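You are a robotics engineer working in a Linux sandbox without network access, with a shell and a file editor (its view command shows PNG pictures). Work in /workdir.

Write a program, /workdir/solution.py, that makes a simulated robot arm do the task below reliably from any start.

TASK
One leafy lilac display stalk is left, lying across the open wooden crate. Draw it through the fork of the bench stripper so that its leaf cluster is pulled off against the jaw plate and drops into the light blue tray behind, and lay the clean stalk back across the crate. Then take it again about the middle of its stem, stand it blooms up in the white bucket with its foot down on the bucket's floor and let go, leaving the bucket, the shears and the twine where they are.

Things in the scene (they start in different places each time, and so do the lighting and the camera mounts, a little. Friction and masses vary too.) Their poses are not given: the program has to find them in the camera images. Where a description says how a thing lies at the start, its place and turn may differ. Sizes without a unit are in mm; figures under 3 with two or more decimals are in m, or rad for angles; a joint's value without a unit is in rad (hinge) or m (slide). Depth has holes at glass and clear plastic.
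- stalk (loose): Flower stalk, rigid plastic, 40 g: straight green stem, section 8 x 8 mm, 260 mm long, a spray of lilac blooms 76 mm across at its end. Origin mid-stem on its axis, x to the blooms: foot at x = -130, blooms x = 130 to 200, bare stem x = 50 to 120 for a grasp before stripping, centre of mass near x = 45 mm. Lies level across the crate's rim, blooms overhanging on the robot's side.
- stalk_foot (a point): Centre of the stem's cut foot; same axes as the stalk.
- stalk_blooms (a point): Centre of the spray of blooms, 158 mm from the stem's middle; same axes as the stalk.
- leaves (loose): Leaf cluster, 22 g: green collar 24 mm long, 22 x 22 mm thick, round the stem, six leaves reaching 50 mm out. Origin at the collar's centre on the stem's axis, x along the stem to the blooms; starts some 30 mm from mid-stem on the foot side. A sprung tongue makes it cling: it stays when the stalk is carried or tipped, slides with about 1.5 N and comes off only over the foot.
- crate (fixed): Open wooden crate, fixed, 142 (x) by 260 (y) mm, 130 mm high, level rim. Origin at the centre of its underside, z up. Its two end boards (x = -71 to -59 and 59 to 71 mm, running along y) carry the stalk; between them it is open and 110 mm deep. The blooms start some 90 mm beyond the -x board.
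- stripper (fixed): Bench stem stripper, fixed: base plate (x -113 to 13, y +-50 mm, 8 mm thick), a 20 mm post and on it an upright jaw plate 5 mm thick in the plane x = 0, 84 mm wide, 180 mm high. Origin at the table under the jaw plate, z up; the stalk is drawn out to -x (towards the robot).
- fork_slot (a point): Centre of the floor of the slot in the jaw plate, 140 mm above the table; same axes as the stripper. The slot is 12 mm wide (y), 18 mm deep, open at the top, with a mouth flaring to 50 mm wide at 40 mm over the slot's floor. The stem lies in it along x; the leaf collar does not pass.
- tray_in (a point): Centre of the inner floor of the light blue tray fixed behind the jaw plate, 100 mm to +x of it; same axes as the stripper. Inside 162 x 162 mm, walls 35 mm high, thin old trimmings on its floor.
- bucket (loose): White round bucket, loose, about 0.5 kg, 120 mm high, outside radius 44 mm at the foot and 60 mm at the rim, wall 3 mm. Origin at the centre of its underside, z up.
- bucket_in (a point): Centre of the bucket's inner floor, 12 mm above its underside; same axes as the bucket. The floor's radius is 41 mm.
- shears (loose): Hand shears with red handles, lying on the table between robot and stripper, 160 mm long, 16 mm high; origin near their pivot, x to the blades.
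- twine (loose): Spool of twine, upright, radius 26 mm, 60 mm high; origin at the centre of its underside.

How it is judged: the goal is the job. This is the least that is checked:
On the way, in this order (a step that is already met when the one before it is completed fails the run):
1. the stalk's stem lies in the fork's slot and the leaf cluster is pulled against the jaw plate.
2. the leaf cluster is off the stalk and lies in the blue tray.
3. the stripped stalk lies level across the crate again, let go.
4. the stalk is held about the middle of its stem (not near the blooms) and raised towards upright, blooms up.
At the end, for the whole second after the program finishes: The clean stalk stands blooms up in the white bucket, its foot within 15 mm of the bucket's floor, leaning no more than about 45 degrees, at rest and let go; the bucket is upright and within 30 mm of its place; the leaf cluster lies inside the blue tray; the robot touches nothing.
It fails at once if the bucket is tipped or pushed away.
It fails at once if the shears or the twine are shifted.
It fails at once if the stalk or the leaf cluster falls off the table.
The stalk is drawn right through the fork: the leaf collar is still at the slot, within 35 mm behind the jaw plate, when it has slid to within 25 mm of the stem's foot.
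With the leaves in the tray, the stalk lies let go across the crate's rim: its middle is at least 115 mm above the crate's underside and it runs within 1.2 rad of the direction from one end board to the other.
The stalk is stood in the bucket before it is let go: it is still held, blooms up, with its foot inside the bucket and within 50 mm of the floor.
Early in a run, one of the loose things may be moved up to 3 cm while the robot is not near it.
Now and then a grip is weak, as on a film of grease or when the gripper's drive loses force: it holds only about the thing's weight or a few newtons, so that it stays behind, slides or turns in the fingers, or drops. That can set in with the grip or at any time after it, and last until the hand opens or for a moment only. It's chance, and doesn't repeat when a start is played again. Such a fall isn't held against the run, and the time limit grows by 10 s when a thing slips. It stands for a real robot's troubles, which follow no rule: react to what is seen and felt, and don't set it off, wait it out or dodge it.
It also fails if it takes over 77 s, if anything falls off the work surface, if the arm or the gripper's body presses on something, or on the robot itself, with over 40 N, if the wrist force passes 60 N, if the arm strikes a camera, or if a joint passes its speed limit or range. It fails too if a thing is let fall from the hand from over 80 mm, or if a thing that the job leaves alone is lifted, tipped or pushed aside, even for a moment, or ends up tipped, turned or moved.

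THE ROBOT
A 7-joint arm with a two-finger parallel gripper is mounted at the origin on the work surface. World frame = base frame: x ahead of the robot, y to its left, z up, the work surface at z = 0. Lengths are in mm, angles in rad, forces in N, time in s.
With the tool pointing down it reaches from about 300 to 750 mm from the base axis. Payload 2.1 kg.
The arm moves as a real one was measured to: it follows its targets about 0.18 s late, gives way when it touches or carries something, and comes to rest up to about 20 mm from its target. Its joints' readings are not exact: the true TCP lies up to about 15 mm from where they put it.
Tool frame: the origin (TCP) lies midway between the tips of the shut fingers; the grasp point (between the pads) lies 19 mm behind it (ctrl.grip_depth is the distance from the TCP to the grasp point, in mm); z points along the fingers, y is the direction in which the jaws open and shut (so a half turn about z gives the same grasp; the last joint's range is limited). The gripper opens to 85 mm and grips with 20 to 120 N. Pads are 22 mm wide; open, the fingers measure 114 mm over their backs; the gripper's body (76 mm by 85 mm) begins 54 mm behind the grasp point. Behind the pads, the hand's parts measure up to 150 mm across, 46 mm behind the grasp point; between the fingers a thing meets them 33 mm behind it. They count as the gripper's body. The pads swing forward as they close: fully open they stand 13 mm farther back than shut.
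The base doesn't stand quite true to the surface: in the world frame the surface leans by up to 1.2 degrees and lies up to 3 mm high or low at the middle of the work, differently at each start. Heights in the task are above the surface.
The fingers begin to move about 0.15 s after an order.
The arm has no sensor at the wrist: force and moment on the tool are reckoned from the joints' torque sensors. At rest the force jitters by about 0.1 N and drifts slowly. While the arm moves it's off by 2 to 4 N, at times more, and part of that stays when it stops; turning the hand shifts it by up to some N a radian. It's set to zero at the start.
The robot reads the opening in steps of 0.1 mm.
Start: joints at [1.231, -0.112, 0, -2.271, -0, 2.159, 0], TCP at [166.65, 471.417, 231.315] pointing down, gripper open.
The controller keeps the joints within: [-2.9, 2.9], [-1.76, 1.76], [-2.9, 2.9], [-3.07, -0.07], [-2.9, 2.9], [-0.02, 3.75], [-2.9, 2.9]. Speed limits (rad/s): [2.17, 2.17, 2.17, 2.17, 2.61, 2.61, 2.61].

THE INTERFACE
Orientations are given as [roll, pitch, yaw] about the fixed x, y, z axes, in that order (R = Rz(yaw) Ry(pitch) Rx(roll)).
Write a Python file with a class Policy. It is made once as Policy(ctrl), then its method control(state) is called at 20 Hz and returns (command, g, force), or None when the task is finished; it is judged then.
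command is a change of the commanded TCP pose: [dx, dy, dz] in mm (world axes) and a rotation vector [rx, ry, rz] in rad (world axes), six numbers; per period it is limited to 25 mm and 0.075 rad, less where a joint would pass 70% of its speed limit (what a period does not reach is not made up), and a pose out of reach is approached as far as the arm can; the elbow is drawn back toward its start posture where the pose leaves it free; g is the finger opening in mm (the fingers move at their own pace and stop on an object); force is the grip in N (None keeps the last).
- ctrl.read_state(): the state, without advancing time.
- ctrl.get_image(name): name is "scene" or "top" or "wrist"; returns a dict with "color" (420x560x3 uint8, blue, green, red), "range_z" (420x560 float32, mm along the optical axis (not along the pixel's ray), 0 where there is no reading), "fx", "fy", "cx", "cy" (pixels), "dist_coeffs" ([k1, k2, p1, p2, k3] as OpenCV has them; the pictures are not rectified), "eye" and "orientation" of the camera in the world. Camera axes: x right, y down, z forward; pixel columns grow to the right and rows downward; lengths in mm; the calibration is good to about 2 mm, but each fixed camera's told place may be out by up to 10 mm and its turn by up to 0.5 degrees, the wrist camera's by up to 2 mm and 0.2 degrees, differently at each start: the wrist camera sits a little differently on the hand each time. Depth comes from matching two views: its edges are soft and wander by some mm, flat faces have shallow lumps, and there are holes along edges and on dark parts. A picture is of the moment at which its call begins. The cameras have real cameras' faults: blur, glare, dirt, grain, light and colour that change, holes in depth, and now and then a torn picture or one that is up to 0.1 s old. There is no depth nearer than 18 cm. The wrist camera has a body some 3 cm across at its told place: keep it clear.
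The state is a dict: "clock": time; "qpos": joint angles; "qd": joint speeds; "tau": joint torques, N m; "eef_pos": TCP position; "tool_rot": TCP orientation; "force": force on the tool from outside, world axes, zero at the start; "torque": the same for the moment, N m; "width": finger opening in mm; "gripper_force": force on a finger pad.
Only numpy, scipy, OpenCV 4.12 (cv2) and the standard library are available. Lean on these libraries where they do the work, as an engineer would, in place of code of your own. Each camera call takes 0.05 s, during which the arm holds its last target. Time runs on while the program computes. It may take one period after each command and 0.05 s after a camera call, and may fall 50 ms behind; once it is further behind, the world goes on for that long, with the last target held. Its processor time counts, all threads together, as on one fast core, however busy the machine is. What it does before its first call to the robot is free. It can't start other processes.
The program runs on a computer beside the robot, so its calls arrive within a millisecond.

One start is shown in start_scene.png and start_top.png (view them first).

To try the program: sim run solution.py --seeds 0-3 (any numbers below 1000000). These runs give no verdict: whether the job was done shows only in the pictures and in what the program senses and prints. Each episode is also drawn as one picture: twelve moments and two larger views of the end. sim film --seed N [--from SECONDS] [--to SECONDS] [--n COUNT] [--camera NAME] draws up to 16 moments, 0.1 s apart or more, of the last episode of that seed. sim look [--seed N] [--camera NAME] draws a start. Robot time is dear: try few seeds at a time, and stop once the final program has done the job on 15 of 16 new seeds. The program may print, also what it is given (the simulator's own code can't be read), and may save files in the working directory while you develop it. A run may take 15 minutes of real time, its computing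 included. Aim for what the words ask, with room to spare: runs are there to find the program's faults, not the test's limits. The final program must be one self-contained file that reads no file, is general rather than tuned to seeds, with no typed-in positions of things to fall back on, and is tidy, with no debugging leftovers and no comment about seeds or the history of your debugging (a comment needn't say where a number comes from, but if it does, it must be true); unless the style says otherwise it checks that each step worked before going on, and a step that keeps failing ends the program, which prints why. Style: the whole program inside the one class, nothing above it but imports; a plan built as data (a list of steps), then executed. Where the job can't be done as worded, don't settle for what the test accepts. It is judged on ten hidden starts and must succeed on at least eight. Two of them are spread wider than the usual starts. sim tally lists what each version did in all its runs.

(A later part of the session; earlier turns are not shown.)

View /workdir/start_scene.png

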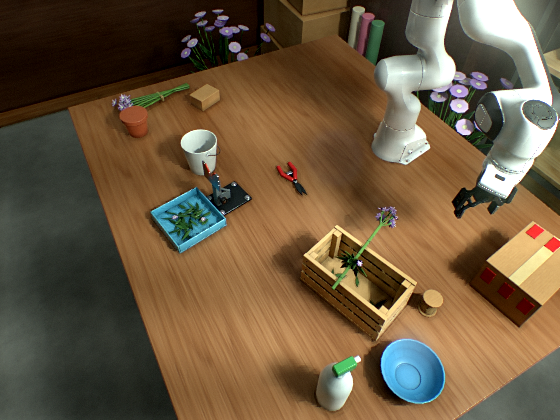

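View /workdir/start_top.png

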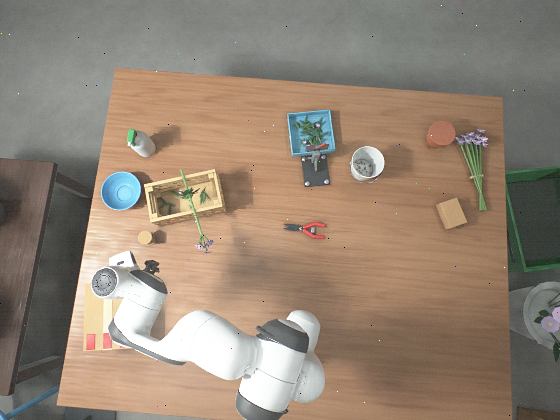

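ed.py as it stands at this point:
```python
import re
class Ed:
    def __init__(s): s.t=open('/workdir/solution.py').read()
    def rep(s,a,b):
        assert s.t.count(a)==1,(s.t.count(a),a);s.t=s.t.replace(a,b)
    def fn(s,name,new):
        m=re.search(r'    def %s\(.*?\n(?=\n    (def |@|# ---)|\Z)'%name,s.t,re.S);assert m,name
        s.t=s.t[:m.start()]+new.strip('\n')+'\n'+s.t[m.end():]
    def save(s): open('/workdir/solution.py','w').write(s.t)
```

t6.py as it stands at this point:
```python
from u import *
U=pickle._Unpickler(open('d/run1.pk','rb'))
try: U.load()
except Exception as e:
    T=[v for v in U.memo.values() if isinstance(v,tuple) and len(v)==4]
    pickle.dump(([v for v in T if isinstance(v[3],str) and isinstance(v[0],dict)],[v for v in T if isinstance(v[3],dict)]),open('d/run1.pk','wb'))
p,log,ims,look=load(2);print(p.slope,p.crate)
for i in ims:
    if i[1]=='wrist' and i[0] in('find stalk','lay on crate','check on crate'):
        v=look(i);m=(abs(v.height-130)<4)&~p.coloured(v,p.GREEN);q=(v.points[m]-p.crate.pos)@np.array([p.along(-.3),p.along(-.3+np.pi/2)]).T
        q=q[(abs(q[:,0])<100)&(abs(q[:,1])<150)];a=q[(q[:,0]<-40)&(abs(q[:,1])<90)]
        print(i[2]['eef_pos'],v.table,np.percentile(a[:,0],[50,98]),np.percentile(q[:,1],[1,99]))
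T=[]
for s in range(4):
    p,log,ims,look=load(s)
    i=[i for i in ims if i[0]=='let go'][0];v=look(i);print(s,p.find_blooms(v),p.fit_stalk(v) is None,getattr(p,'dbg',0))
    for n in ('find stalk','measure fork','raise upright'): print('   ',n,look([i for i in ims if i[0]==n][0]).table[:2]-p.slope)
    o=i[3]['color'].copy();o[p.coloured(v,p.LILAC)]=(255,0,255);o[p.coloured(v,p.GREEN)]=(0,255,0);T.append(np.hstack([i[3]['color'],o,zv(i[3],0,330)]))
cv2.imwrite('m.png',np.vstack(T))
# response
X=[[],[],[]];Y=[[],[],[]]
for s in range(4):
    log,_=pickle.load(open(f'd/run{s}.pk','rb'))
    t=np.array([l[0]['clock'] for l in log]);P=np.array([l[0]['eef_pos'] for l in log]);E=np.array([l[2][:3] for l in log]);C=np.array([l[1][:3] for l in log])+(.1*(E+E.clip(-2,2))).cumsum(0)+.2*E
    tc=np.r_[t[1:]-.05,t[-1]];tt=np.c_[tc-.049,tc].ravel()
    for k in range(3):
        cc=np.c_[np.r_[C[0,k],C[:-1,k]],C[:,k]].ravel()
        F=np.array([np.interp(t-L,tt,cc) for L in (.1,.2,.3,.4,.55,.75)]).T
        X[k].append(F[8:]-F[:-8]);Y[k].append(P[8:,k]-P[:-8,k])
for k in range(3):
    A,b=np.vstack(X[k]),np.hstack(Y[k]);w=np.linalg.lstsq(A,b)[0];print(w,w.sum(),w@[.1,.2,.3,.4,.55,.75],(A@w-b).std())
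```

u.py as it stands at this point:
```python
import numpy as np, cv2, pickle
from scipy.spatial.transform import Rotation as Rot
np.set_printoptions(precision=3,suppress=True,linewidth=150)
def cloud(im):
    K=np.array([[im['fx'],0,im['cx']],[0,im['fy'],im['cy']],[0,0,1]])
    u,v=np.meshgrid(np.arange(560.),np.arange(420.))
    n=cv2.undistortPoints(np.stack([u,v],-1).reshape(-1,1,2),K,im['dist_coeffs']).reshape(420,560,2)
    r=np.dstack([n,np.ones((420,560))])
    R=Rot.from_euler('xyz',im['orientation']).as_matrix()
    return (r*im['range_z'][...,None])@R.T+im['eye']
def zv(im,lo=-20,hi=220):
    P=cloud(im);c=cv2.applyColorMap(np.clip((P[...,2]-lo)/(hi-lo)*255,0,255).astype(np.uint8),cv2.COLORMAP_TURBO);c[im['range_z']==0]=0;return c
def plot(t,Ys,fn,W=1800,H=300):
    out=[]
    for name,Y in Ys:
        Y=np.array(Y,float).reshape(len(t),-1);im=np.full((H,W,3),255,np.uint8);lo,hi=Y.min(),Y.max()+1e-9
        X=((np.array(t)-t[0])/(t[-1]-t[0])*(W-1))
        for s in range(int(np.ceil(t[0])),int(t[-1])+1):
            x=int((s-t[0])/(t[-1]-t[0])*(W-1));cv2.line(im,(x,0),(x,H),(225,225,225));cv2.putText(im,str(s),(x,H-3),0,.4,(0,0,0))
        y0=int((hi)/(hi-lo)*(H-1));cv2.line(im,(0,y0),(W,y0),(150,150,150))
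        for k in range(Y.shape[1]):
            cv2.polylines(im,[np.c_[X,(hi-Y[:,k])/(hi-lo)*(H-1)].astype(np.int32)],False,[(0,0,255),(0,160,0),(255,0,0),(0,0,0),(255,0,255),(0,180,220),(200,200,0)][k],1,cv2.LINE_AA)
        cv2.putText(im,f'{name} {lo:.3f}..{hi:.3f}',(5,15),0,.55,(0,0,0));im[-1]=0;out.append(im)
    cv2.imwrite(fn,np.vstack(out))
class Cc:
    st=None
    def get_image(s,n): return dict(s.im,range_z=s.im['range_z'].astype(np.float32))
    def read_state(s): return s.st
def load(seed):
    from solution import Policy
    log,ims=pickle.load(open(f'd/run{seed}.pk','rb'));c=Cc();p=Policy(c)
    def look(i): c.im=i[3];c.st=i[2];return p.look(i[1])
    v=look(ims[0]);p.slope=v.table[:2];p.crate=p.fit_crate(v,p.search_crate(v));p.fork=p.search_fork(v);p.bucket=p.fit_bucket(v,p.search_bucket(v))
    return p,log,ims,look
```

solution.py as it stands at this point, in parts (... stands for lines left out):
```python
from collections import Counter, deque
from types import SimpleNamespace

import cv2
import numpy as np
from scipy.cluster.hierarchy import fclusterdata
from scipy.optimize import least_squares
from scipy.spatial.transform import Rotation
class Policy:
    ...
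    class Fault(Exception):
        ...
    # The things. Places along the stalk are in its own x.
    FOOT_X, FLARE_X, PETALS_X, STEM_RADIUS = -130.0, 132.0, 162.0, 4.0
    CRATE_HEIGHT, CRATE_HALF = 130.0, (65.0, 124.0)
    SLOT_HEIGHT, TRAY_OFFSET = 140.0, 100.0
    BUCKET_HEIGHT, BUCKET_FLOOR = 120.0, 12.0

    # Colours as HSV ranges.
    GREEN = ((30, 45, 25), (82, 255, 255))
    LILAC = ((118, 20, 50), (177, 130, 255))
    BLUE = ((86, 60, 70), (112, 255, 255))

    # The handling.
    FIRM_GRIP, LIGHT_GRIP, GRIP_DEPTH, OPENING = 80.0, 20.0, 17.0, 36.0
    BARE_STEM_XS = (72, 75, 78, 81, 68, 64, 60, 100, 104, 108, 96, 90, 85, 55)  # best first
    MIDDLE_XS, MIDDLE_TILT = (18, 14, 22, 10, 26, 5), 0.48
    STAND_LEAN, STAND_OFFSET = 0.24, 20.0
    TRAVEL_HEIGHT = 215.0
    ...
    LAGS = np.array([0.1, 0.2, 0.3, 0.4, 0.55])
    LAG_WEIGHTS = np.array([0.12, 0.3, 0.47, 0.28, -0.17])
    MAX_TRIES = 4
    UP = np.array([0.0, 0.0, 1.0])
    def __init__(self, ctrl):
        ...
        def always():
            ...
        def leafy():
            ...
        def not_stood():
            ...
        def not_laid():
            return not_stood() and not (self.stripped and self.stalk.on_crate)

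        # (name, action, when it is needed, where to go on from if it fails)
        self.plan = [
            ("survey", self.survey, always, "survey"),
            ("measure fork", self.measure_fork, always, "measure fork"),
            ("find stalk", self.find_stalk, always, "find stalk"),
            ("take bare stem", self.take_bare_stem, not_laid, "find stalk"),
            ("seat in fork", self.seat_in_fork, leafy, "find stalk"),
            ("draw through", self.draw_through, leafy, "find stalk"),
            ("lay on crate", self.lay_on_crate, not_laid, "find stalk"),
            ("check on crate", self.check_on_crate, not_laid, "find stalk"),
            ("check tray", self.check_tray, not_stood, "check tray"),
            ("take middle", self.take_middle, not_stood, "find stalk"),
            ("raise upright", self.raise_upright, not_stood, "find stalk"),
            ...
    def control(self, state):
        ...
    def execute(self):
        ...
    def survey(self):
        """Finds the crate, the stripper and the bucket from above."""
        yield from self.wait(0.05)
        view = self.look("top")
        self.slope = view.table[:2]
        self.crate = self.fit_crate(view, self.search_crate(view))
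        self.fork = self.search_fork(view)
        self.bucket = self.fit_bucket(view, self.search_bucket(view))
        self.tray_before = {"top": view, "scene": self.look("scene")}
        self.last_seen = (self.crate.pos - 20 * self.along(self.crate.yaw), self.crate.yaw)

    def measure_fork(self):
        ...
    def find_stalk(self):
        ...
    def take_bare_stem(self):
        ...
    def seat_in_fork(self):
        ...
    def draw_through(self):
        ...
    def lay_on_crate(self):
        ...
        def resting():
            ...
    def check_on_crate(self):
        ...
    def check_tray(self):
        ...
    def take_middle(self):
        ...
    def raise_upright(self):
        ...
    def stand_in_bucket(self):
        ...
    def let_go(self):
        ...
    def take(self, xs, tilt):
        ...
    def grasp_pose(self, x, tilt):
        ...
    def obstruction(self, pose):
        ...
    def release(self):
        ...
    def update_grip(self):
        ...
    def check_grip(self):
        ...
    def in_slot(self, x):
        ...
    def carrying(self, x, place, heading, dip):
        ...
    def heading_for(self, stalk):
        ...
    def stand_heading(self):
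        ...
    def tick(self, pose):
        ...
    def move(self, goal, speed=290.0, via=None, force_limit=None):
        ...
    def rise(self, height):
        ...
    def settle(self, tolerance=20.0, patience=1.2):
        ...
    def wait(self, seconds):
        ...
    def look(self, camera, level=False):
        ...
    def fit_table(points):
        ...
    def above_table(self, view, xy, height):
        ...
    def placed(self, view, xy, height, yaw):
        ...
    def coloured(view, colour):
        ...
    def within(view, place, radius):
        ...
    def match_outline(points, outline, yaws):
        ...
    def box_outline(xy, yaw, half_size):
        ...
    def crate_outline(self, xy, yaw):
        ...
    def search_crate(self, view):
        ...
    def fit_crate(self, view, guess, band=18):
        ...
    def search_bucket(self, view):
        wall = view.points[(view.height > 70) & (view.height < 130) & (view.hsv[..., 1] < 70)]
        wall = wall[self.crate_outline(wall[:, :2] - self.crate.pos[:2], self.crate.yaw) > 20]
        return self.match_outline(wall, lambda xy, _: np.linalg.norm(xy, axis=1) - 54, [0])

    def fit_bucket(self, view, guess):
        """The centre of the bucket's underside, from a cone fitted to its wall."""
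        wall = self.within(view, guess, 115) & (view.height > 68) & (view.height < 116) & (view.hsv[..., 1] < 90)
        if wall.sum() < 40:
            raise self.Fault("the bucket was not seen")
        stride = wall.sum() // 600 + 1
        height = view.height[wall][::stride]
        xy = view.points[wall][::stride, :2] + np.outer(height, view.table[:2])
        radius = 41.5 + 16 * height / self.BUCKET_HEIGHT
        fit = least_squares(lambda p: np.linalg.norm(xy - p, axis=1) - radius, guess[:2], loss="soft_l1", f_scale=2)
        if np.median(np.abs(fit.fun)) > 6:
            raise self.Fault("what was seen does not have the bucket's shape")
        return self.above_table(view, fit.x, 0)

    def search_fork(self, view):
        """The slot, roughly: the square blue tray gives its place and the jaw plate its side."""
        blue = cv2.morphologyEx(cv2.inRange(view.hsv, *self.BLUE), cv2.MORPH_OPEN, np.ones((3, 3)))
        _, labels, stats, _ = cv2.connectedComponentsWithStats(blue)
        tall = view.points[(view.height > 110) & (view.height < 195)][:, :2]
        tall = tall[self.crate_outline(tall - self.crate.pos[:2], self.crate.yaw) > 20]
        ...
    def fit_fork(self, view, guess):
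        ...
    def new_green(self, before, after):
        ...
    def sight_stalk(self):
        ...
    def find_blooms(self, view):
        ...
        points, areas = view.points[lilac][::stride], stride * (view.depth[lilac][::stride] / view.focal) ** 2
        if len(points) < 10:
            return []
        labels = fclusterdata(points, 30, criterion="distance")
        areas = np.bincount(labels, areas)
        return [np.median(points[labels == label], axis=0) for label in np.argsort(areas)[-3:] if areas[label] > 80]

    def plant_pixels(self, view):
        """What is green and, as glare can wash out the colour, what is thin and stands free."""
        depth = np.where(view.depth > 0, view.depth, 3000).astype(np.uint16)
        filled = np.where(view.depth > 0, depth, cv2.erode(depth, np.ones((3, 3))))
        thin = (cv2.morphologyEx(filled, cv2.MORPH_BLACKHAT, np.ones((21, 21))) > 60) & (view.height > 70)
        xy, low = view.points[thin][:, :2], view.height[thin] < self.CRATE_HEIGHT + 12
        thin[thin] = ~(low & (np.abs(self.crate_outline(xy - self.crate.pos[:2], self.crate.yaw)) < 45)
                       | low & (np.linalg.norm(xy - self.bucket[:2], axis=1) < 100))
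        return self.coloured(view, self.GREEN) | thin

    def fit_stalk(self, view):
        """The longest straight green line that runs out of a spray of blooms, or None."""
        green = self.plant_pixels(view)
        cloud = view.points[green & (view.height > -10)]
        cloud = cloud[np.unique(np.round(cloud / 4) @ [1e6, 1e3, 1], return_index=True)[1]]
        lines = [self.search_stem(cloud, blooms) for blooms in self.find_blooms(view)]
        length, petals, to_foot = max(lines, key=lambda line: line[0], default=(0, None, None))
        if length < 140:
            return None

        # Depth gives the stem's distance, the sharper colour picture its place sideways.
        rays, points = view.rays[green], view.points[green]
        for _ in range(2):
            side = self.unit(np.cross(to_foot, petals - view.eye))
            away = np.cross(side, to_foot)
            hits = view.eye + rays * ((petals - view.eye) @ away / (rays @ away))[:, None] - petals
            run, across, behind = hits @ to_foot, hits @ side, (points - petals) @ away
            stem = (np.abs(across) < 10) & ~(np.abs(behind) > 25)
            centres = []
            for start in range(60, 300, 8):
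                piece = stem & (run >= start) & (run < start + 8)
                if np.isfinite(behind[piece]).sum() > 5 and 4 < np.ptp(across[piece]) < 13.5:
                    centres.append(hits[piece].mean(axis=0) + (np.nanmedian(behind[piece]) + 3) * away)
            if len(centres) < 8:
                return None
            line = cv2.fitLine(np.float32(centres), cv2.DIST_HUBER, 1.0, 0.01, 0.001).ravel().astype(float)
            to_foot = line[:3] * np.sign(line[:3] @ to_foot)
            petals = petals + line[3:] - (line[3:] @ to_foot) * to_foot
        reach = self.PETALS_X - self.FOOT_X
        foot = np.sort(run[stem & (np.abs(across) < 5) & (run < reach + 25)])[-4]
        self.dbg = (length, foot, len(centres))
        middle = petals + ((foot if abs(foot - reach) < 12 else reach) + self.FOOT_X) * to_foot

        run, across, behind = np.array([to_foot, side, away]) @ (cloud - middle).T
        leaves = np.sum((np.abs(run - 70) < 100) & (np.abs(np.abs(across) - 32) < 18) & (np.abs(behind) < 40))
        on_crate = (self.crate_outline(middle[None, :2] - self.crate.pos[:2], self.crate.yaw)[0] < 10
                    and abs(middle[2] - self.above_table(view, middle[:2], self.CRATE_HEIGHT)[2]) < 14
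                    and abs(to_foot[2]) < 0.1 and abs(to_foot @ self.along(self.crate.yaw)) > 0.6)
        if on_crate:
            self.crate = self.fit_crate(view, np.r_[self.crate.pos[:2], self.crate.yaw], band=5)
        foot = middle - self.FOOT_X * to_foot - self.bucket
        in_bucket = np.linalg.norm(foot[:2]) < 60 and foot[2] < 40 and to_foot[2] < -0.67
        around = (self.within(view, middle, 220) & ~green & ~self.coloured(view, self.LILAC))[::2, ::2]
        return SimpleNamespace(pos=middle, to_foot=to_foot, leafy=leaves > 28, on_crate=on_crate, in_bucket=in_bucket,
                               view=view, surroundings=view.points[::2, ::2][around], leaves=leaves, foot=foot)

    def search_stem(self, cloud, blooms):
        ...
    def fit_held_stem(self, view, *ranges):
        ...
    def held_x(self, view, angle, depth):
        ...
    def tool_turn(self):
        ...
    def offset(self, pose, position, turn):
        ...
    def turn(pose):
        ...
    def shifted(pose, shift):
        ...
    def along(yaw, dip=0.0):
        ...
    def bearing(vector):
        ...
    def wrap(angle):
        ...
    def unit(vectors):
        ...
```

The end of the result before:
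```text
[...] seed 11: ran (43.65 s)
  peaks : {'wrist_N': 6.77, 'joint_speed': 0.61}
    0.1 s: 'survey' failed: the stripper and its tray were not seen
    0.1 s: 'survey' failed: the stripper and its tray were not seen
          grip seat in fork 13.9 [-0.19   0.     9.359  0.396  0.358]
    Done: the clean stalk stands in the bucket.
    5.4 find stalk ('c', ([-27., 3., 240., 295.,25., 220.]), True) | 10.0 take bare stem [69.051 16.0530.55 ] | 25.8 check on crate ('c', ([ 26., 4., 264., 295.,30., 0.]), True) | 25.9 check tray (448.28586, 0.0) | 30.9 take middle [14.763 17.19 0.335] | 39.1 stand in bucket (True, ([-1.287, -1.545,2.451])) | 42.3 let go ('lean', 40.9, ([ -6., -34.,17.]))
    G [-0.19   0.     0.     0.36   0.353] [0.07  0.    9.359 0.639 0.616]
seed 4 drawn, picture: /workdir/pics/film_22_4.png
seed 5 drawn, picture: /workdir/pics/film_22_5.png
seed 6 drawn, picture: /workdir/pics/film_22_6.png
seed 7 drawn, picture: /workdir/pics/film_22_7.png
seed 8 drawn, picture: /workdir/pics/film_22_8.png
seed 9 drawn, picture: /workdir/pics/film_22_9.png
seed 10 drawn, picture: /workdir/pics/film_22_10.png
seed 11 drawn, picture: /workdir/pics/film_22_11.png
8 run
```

```bash
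cd /workdir; sed -i "s/v=look(ims\[0\]);p.slope/v=look([i for i in ims if i[:2]==('survey','top')][-1]);p.slope/" u.py; cat > t8.py <<'E'
from u import *
T=[]
def ov(p,v,i):
    o=i[3]['color'].copy();o[p.plant_pixels(v)]=(0,255,0);o[p.coloured(v,p.LILAC)]=(255,0,255);return o
Z=lambda a:cv2.resize(a,(560,420),interpolation=cv2.INTER_CUBIC)
p,log,ims,look=load(11)
v=look(ims[0]);o=ims[0][3]['color'].copy();o[p.coloured(v,p.BLUE)]=(0,0,255);T+=[Z(ims[0][3]['color'][80:230,200:400]),Z(o[80:230,200:400])]
for i in ims:
    if i[0]=='check tray': T.append(Z(i[3]['color'][80:230,200:400] if i[1]=='top' else i[3]['color'][150:300,120:320]))
T+=[i[3]['color'] for i in ims if i[0] in('take bare stem','seat in fork')][:3]
T+=[i[3]['color'] for i in ims if i[0] in('take middle')][:1]
p,log,ims,look=load(7)
T+=[i[3]['color'] for i in ims if i[0] in('take bare stem','seat in fork','draw through')][::2]
p,log,ims,look=load(9)
for i in ims:
    if i[0]=='let go':
        v=look(i);k=p.fit_stalk(v);print(p.find_blooms(v),k and (k.to_foot,k.foot,p.dbg));j=i
T+=[j[3]['color'],ov(p,look(j),j),ims[-1][3]['color'],ov(p,look(ims[-1]),ims[-1])]
cv2.imwrite('m.png',cv2.resize(np.vstack([np.hstack(T[k:k+4]) for k in range(0,16,4)]),None,fx=.85,fy=.85,interpolation=cv2.INTER_AREA))
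E
python3 t8.py; python3 -c "
from u import *
for s in range(4,12):
    log,_=pickle.load(open(f'd/run{s}.pk','rb'))
    L=[l for l in log if l[3]=='draw through'];E=np.array([l[2][:3] for l in L]);F=np.array([l[0]['force'] for l in L]);F-=F[0]
    print(s,E.min(0),E.max(0),F.min(0),F.max(0),[(round(l[0]['clock'],2),round(l[0]['gripper_force'])) for l,m in zip(log,log[4:]) if l[0]['width']<9 and m[0]['width']<9 and l[0]['gripper_force']<70 and l[3][:4]!='take'])
"
```

View /workdir/m.png

```text
[array([ 620.48 , -411.995,  254.084], dtype=float32)] None
[array([ 621.438, -410.622,  255.058], dtype=float32)] None
[array([ 620.862, -414.17 ,  254.313], dtype=float32)] None
[array([ 619.399, -412.053,  254.021], dtype=float32)] None
[array([ 621.391, -412.226,  254.749], dtype=float32)] None
[array([ 621.115, -411.403,  254.116], dtype=float32)] None
[array([ 621.016, -409.227,  255.261], dtype=float32)] None
[array([ 622.447, -411.415,  255.404], dtype=float32)] None
[array([ 621.296, -411.216,  254.43 ], dtype=float32)] None
[array([ 621.22 , -410.928,  254.76 ], dtype=float32)] None
[array([ 621.187, -411.729,  254.43 ], dtype=float32)] None
[array([ 620.779, -410.239,  255.291], dtype=float32)] None
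4 [-6.041 -0.894 -1.99 ] [3.201 0.743 4.022] [-2.747 -2.853 -2.292] [1.101 0.778 0.654] []
5 [-6.99  -0.833 -1.914] [3.073 0.384 3.588] [-0.554 -0.865 -3.663] [3.935 1.612 0.081] [(29.85, 28), (29.95, 28), (30.0, 28), (30.05, 28), (30.1, 28), (30.15, 28), (30.2, 28), (30.25, 28), (30.3, 28), (30.35, 28), (30.4, 28), (30.45, 28), (30.5, 28), (30.55, 28), (30.6, 28), (30.65, 28), (30.7, 28), (30.75, 28), (30.8, 28), (30.85, 28), (30.9, 28), (30.95, 28), (31.0, 28), (31.05, 28), (31.1, 28), (31.15, 28), (31.2, 28), (31.25, 28), (31.3, 28), (31.35, 28), (31.4, 28), (31.45, 28), (31.5, 28), (31.55, 28), (31.6, 28), (31.65, 28), (31.7, 28), (31.75, 28), (31.8, 28), (31.85, 28), (31.9, 28), (31.95, 28), (32.0, 28), (32.05, 28), (32.1, 28), (32.15, 28), (32.2, 28), (32.25, 28), (32.3, 28), (32.35, 28), (32.4, 28), (32.45, 28), (32.5, 28), (32.55, 28), (32.6, 28), (32.65, 28), (32.7, 28), (32.75, 28), (32.8, 28), (32.85, 28), (32.9, 28), (32.95, 28), (33.0, 28), (33.05, 28), (33.1, 28), (33.15, 28), (33.2, 28), (33.25, 28), (33.3, 28), (33.35, 28), (33.4, 28), (33.45, 28), (33.5, 28), (33.55, 28), (33.6, 28), (33.65, 28), (33.7, 28), (33.85, 28), (33.9, 28), (33.95, 28), (34.0, 28), (34.05, 28), (34.1, 28), (34.15, 28), (34.2, 28), (34.25, 28), (34.3, 28), (34.35, 28), (34.4, 28), (34.45, 28), (34.5, 28), (34.55, 28), (34.6, 28), (34.65, 28), (34.7, 28), (34.75, 28), (34.8, 28), (34.85, 28), (34.9, 28), (34.95, 28), (35.0, 28), (35.1, 28), (35.15, 28), (35.2, 28), (35.25, 28), (35.3, 28), (35.35, 28), (35.4, 28), (35.45, 28), (35.5, 28), (35.55, 28), (35.6, 28), (35.65, 28), (35.7, 28), (35.75, 28), (35.8, 28), (35.85, 28), (35.9, 28), (35.95, 28), (36.0, 28), (36.05, 28), (36.1, 28), (36.15, 28), (36.2, 28), (36.25, 28), (36.3, 28), (36.35, 28), (36.4, 28), (36.45, 28), (36.5, 28), (36.55, 28), (36.6, 28), (36.65, 28), (36.7, 28), (36.75, 28), (36.8, 28), (36.85, 28), (36.9, 28), (36.95, 28), (37.0, 28), (37.05, 28), (37.1, 28), (37.15, 28), (37.2, 28), (37.25, 28), (37.3, 28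), (37.35, 28), (37.4, 28), (37.45, 28), (37.5, 28), (37.55, 28), (37.6, 28), (37.65, 28), (37.7, 28), (37.75, 28), (37.8, 28), (37.85, 28), (37.9, 28), (37.95, 28), (38.0, 28), (38.05, 28), (38.1, 28), (38.15, 28), (38.2, 28), (38.25, 28), (38.3, 28), (38.35, 28), (38.4, 28), (38.45, 28), (38.5, 28), (38.55, 27)]
6 [-5.215 -1.191 -2.114] [2.845 1.185 4.313] [-1.915 -1.466 -2.937] [1.464 1.168 0.341] [(33.1, 25), (33.15, 6), (33.2, 4)]
7 [-6.237 -0.518 -2.033] [3.232 0.8   3.894] [-1.561 -0.677 -0.912] [1.645 2.988 1.779] []
8 [-5.663 -0.672 -2.029] [3.181 0.422 4.401] [-2.022 -0.897 -0.812] [1.992 1.003 1.366] []
9 [-5.847 -0.341 -2.259] [2.994 1.398 4.183] [-1.078 -1.042 -0.289] [1.458 1.599 3.547] []
10 [-5.595 -0.256 -2.22 ] [3.182 0.64  4.276] [-0.792 -2.519 -1.16 ] [2.014 0.057 1.897] []
11 [-6.25  -0.599 -2.176] [3.27  0.654 4.089] [-0.325 -1.626 -4.201] [3.891 0.477 0.   ] []
Traceback (most recent call last):
  File "/workdir/t8.py", line 19, in <module>
    cv2.imwrite('m.png',cv2.resize(np.vstack([np.hstack(T[k:k+4]) for k in range(0,16,4)]),None,fx=.85,fy=.85,interpolation=cv2.INTER_AREA))
                                   ~~~~~~~~~^^^^^^^^^^^^^^^^^^^^^^^^^^^^^^^^^^^^^^^^^^^^^^
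ValueError: all the input array dimensions except for the concatenation axis must match exactly, but along dimension 1, the array at index 0 has size 2240 and the array at index 3 has size 1680
```

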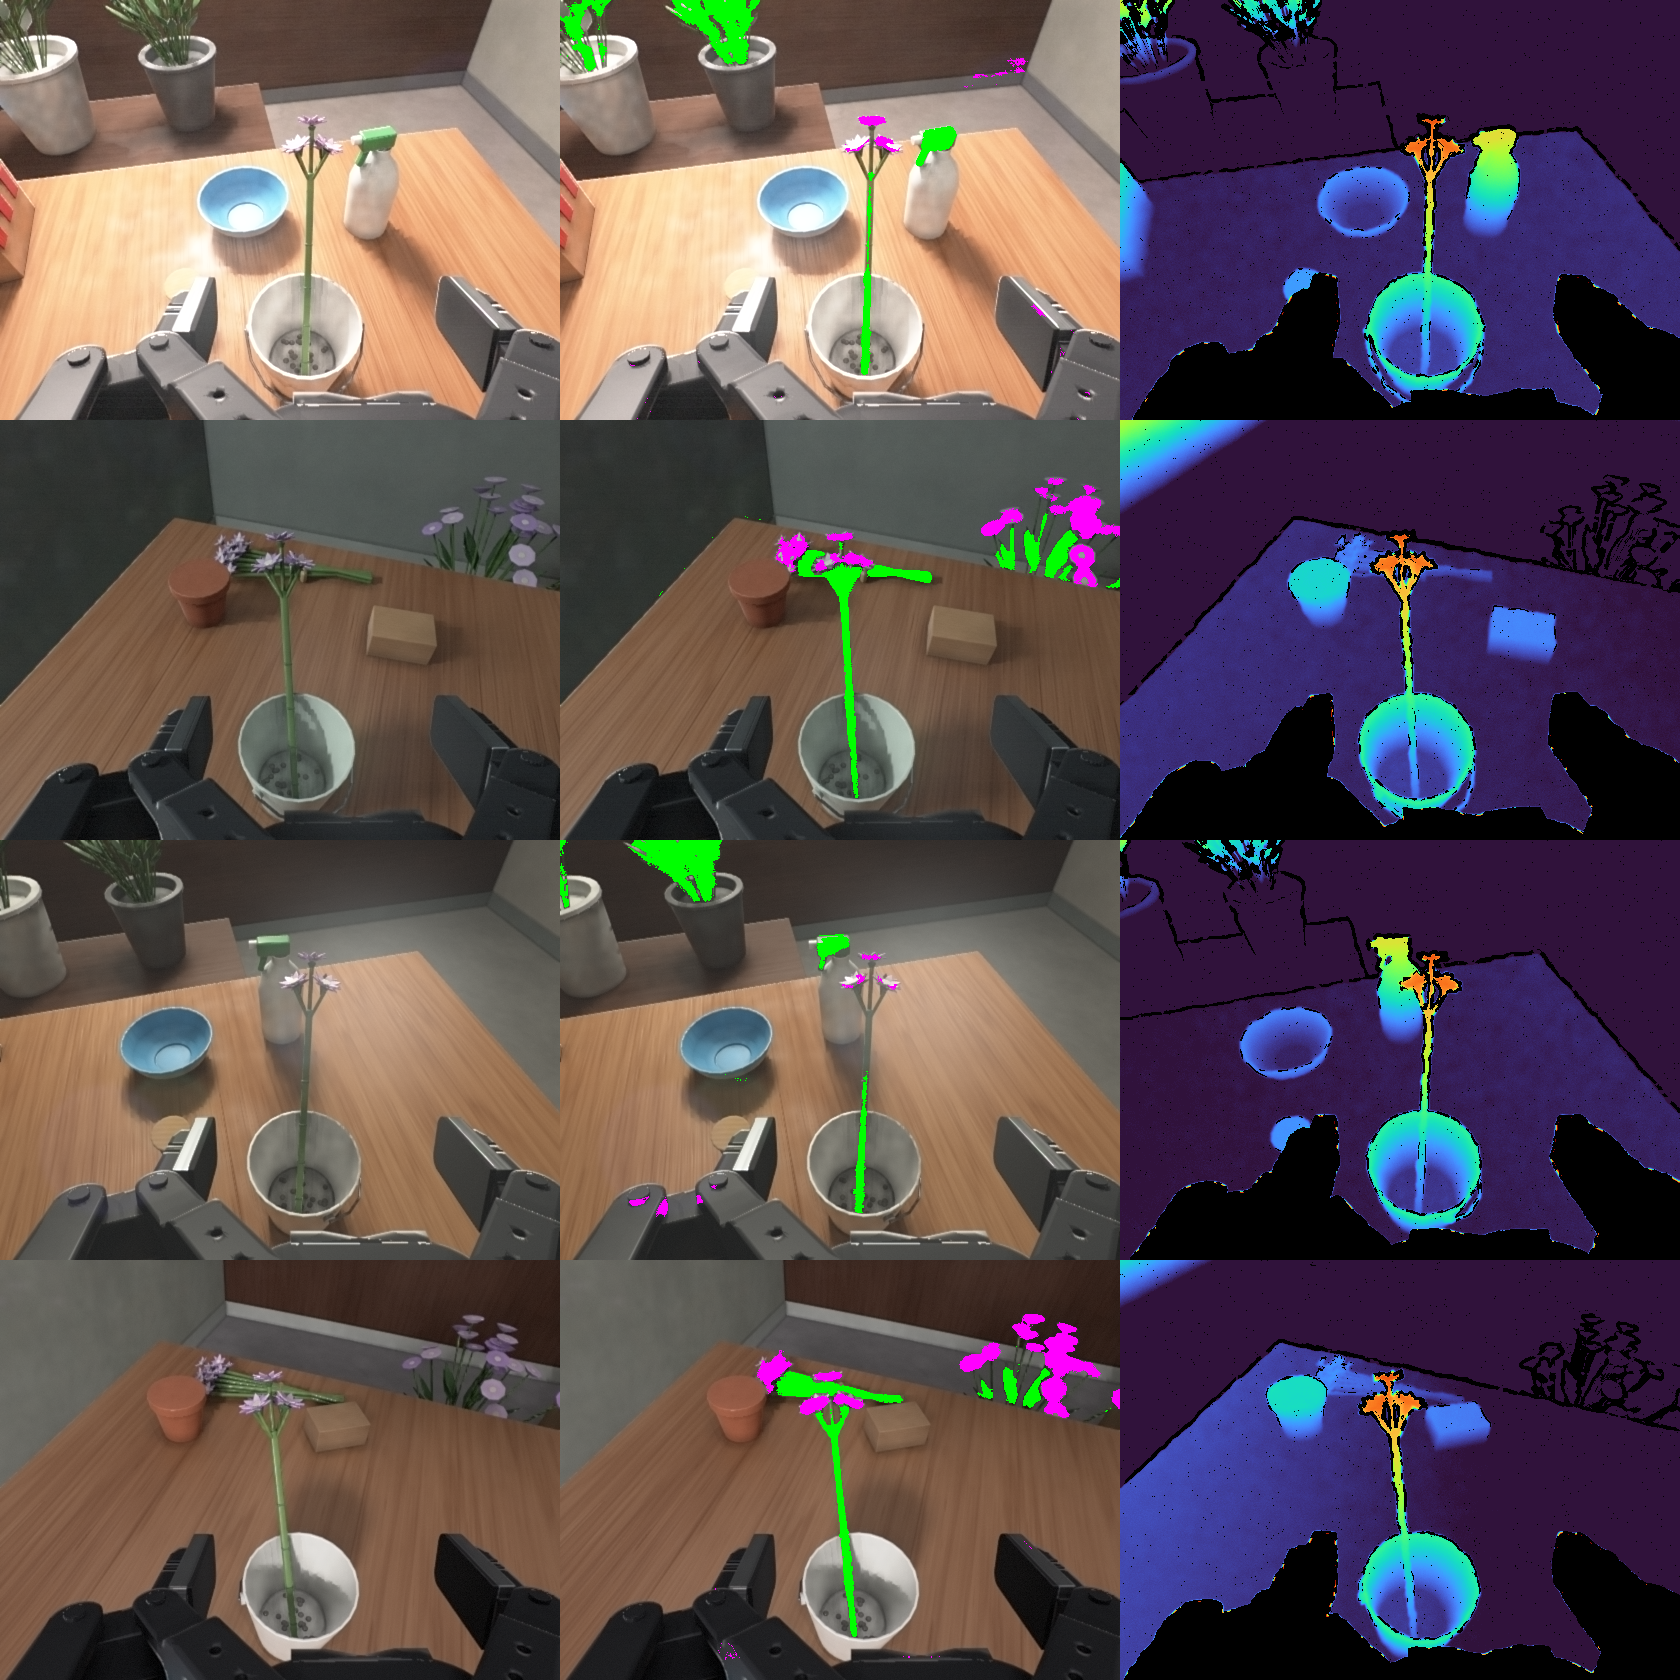

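```bash
cd /workdir; sed -i 's/^cv2.imwrite/T+=[T[0]*0]*(16-len(T))\ncv2.imwrite/' t8.py; python3 t8.py >/dev/null
```

View /workdir/m.png

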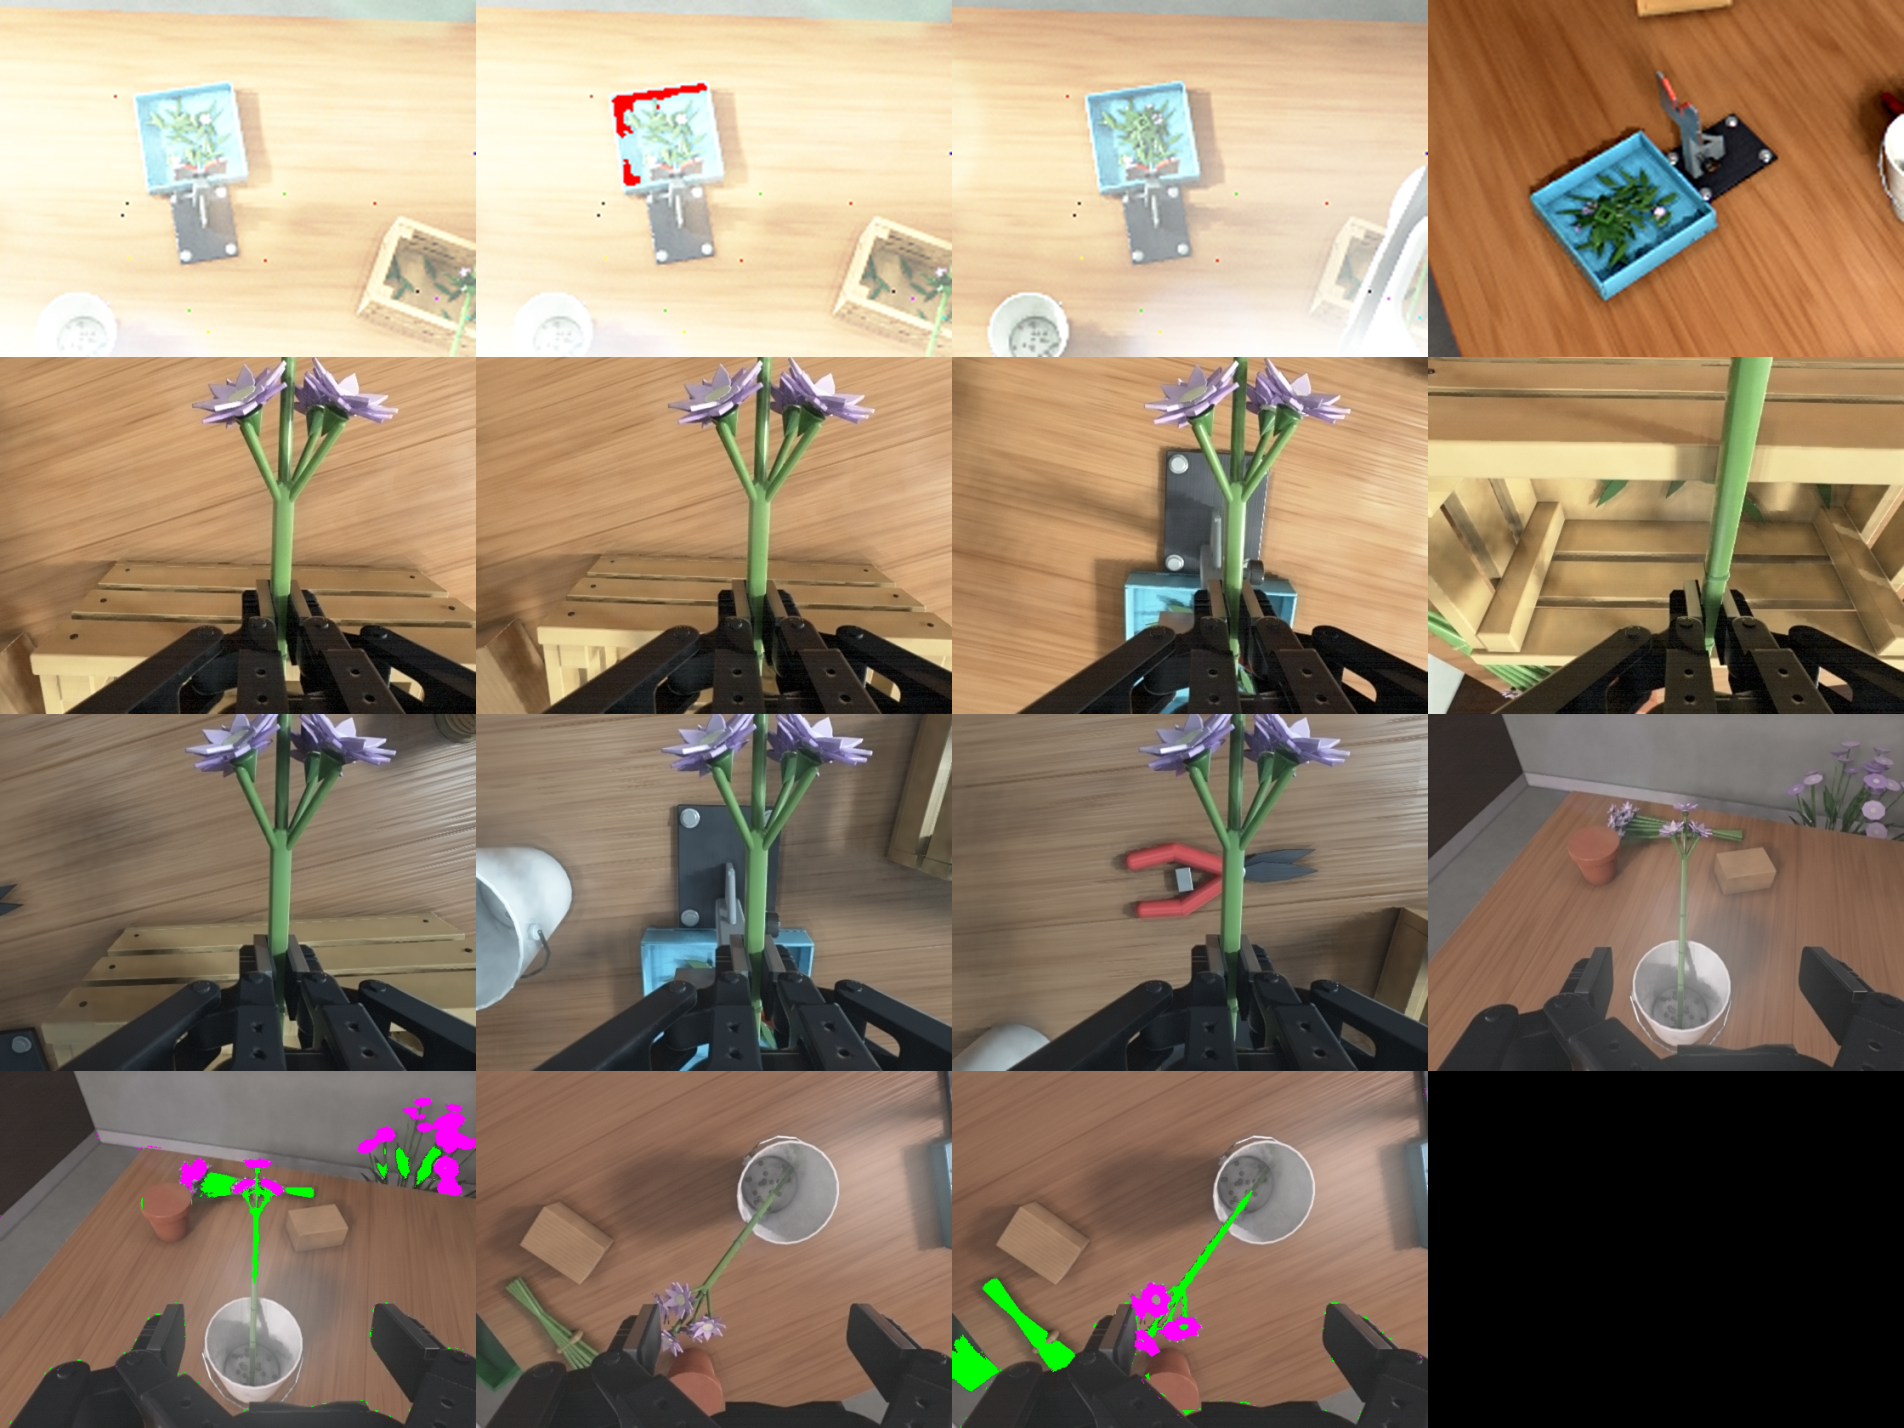

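```bash
cd /workdir; cat > e4.py <<'E'
from ed import *
e=Ed()
e.rep(" & (view.hsv[..., 1] < 70)]","]")
e.rep(" & (view.hsv[..., 1] < 90)\n","\n")
e.rep('guess[:2], loss="soft_l1", f_scale=2)','guess[:2], loss="cauchy", f_scale=4)')
e.rep("    BLUE = ((86, 60, 70), (112, 255, 255))\n","    BLUES = [((84, saturation, 70), (112, 255, 255)) for saturation in (60, 35, 90, 18)]\n")
e.fn('search_fork','''
    def search_fork(self, *views):
        """The slot, roughly: the square blue tray gives its place and the jaw plate its side."""
        for view, blue in product(views, self.BLUES):
            tall = view.points[(view.height > 110) & (view.height < 195)][:, :2]
            tall = tall[self.crate_outline(tall - self.crate.pos[:2], self.crate.yaw) > 20]
            candidates = [(0, 0, 0, 0)]
            for (centre, angle), quarter in product(self.tray_squares(view, blue), range(4)):
                yaw = self.wrap(angle + quarter * np.pi / 2)
                slot = centre - self.TRAY_OFFSET * self.along(yaw)[:2]
                if slot @ self.along(yaw)[:2] > 0:
                    candidates.append((np.sum(np.linalg.norm(tall - slot, axis=1) < 45), yaw, *slot))
            support, yaw, *slot = max(candidates)
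            if support >= 20:
                return self.placed(view, slot, self.SLOT_HEIGHT, yaw)
        raise self.Fault("the stripper and its tray were not seen")

    @staticmethod
    def tray_squares(view, colour):
        """The centre and angle of each patch of a colour that has the tray's size and shape."""
        mask = cv2.morphologyEx(cv2.inRange(view.hsv, *colour), cv2.MORPH_OPEN, np.ones((3, 3)))
        _, labels, stats, _ = cv2.connectedComponentsWithStats(cv2.dilate(mask, np.ones((3, 3))))
        for label in np.flatnonzero(stats[1:, cv2.CC_STAT_AREA] > 400) + 1:
            patch = view.points[(labels == label) & (mask > 0) & (np.abs(view.height - 15) < 35)][:, :2].copy()
            if len(patch) > 200:
                centre, size, angle = cv2.minAreaRect(patch)
                if 145 < min(size) and max(size) < 205 and cv2.contourArea(cv2.convexHull(patch)) > 0.85 * np.prod(size):
                    yield centre, np.radians(angle)
''')
e.rep("from types","from itertools import product\nfrom types")
e.rep('''        view = self.look("top")
''','''        view, scene = self.look("top"), self.look("scene")
''')
e.rep("self.search_fork(view)","self.search_fork(view, scene)")
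e.rep('"scene": self.look("scene")}','"scene": scene}')
e.fn('plant_pixels','''
    def plant_pixels(self, view):
        """What is green and, as glare can wash out the colour, what is thin and is neither crate nor bucket."""
        depth = np.where(view.depth > 0, view.depth, 3000).astype(np.uint16)
        filled = np.where(view.depth > 0, depth, cv2.erode(depth, np.ones((3, 3))))
        thin = (cv2.morphologyEx(filled, cv2.MORPH_BLACKHAT, np.ones((21, 21))) > 35) & (view.height > 45)
        xy = view.points[thin][:, :2]
        walls = np.abs(self.crate_outline(xy - self.crate.pos[:2], self.crate.yaw)) < 30
        walls |= np.abs(np.linalg.norm(xy - self.bucket[:2], axis=1) - 60) < 14
        thin[thin] = ~walls | (view.height[thin] > self.CRATE_HEIGHT + 5)
        return self.coloured(view, self.GREEN) | thin
''')
e.rep("if length < 140:","if length < 120:")
e.rep("GREEN = ((30, 45, 25)","GREEN = ((30, 38, 25)")
e.save()
E
python3 e4.py; cat > t9.py <<'E'
from u import *
import sys
def tr(f,*a):
    try: r=f(*a);return np.r_[r.pos[:2],r.yaw*100].round()
    except Exception as e: return str(e)[:20]
for s in range(12):
    p,log,ims,look=load(s)
    top=look(ims[0]);sc=look([i for i in ims if i[1]=='scene'][0])
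    print(s,'top',tr(p.search_fork,top),'scene',tr(p.search_fork,sc),'bucket',p.bucket.round(),end=' ')
    ov=[];K=[]
    for n,i in enumerate(ims):
        if i[1]!='wrist': continue
        p.ctrl.im=i[3];p.ctrl.st=i[2];v=p.look('wrist',True)
        if i[0]=='measure fork':
            p.fork=f=p.fit_fork(v,p.fork);m=p.within(v,f.pos,60)&(v.height>125)&(v.height<172);q=(v.points[m]-f.pos)@np.array([p.along(f.yaw),p.along(f.yaw+1.5708)]).T;q=q[abs(q[:,0]+2.5)<5]
            red=((v.hsv[...,0]<7)|(v.hsv[...,0]>172))&(v.hsv[...,1]>110);r=v.rays[red];a=p.along(f.yaw);h=v.eye+r*((f.pos-v.eye)@a/(r@a))[:,None]-f.pos;y=h@p.along(f.yaw+1.5708);k=(abs(y)<35)&(h[:,2]>10)&(h[:,2]<50)
            print('dyaw %.3f'%-np.polyfit(q[:,1],q[:,0],1)[0],'lips y %.1f z %.1f'%((np.median(y[k&(y>0)])+np.median(y[k&(y<0)]))/2,np.median(h[k,2])))
        if i[0]=='raise upright': p.bucket=p.fit_bucket(v,p.bucket)
        if i[2]['width']<10:
            g=(p.coloured(v,p.GREEN)&(v.depth==0))[:255]
            if ims[n-1][2]['width']>10: ref=g;ov.append('|')
            else: ov.append('%.2f'%((g&ref).sum()/min(g.sum(),ref.sum())))
        elif i[0]!='measure fork':
            k=p.fit_stalk(v)
            if len(K)<4: K.append(k and (*np.round(p.dbg).astype(int).tolist(),int(k.leaves)))
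            c=p.fork.pos+100*p.along(p.fork.yaw);m=p.within(v,c,72)
            if m.sum()>1500: ov.append('[%s %d %.0f]'%(i[0][:4],m.sum(),np.sort(v.height[m&(v.height<100)])[-40]))
    print('   ',*ov,K)
E
python3 t9.py 2>&1 | grep -v Warn
```

```text
  return _methods._mean(a, axis=axis, dtype=dtype,
  ret = ret.dtype.type(ret / rcount)
0 top [671.  97. -20.] scene [653.  93. -19.] bucket [568. 355.  17.] dyaw -0.001 lips y -2.1 z 27.1
    [find 6158 19] | 0.98 0.99 0.84 0.93 0.93 [chec 5624 27] | 0.99 0.96 0.96 0.97 [(246, 292, 24, 276), (264, 294, 30, 1), (240, 273, 26, 14), (246, 276, 27, 14)]
1 top [590.  69.   9.] scene [601.  56.   8.] bucket [ 561. -256.   -4.] dyaw -0.006 lips y nan z 29.8
    [find 6061 41] | 0.98 0.96 0.97 0.95 0.95 [chec 7982 28] | 0.97 0.97 0.97 0.97 [find 5326 26] [find 5300 27] [find 6067 27] [find 6070 28] [find 3418 28] [find 3422 29] [find 5825 27] [find 5811 27] [find 5088 28] [find 5075 28] [(246, 292, 24, 290), (264, 294, 30, 0), (240, 274, 26, 21), (240, 276, 27, 16)]
2 top [691.  20.  -6.] scene [675.  25.  -6.] bucket [602. 320.   9.] dyaw -0.013 lips y -0.3 z 26.2
    [find 4235 22] | 0.98 0.72 0.72 0.70 [find 3605 19] | 0.98 0.98 0.97 0.89 0.91 [chec 3724 26] | 0.98 0.93 0.93 0.94 [(246, 294, 25, 278), (246, 295, 24, 172), (258, 294, 30, 0), (252, 279, 28, 11)]
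3 top [602.  51. -21.] scene [601.  54. -19.] bucket [ 506. -250.    7.] dyaw -0.000 lips y 0.8 z 24.4
    | 0.98 0.98 0.96 0.94 0.95 [chec 5308 46] | 0.98 0.97 0.97 0.97 [(234, 289, 24, 284), (258, 292, 29, 0), (240, 271, 27, 19), (240, 274, 27, 28)]
4 top [660.  94.   8.] scene [650.  84.   9.] bucket [493. 347.  -8.] dyaw -0.007 lips y -0.4 z 26.9
    [find 2870 18] | 0.98 0.99 0.98 0.97 0.97 | 0.98 0.92 0.91 0.93 [(246, 294, 24, 278), (264, 294, 30, 0), (246, 277, 26, 14), (246, 278, 26, 13)]
5 top [632.  79.   1.] scene [637.  67.   3.] bucket [ 597. -365.  -10.] dyaw 0.000 lips y -1.6 z 24.1
    | 0.98 0.92 0.98 0.99 0.94 [chec 1553 25] | 0.97 1.00 1.00 1.00 [(240, 291, 24, 300), (264, 293, 28, 1), (234, 273, 27, 22), (234, 273, 26, 9)]
6 top [613. 114.   5.] scene [614. 112.   5.] bucket [578. 318.   3.] dyaw -0.008 lips y 0.6 z 26.1
    | 0.94 0.95 0.96 0.95 0.96 | 0.97 0.69 0.69 0.69 0.68 [(240, 291, 24, 316), (258, 290, 29, 0), (234, 267, 26, 15), (234, 269, 26, 26)]
7 top [684. -58. -11.] scene [662. -57. -12.] bucket [ 635. -255.   -2.] dyaw -0.009 lips y 0.6 z 26.2
    | 0.98 0.99 0.97 0.94 0.93 0.95 [chec 3664 44] | 0.96 0.90 0.91 0.92 [(246, 299, 19, 283), (264, 295, 25, 0), (246, 279, 28, 28), (240, 279, 28, 22)]
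8 top [619.  27.  16.] scene [625.  22.  12.] bucket [473. 395.   7.] dyaw -0.001 lips y -0.5 z 24.9
    | 0.98 0.99 0.98 0.96 0.97 [chec 1806 37] | 0.98 0.94 0.94 0.94 [(240, 288, 25, 282), (264, 292, 30, 0), (234, 271, 27, 22), (234, 269, 27, 17)]
9 top [621.  54. -10.] scene [601.  53.  -9.] bucket [ 577. -274.    1.] dyaw 0.003 lips y 0.8 z 26.5
    [find 4568 46] | 0.97 0.98 0.96 0.90 0.94 [chec 5795 34] | 0.88 0.99 0.99 1.00 [(234, 287, 26, 280), (264, 293, 30, 0), (204, 253, 20, 20), (204, 254, 20, 5)]
10 top [629. -49.  -8.] scene [626. -51. -12.] bucket [472. 279.  -1.] dyaw -0.037 lips y -0.0 z 26.3
    [find 4908 19] | 0.98 0.98 0.96 0.97 0.97 [chec 2735 19] | 0.98 0.96 0.96 0.92 [(240, 292, 24, 258), (264, 293, 29, 0), (234, 273, 26, 10), (240, 273, 27, 14)]
11 top [651.  66.  19.] scene [662.  52.  19.] bucket [400. 243.  -1.] dyaw -0.057 lips y 0.2 z 26.0
    | 0.99 0.95 0.97 0.97 0.96 | 0.98 0.95 0.96 0.94 [(240, 295, 25, 256), (264, 295, 30, 0), (246, 277, 27, 14), (246, 275, 25, 13)]
```

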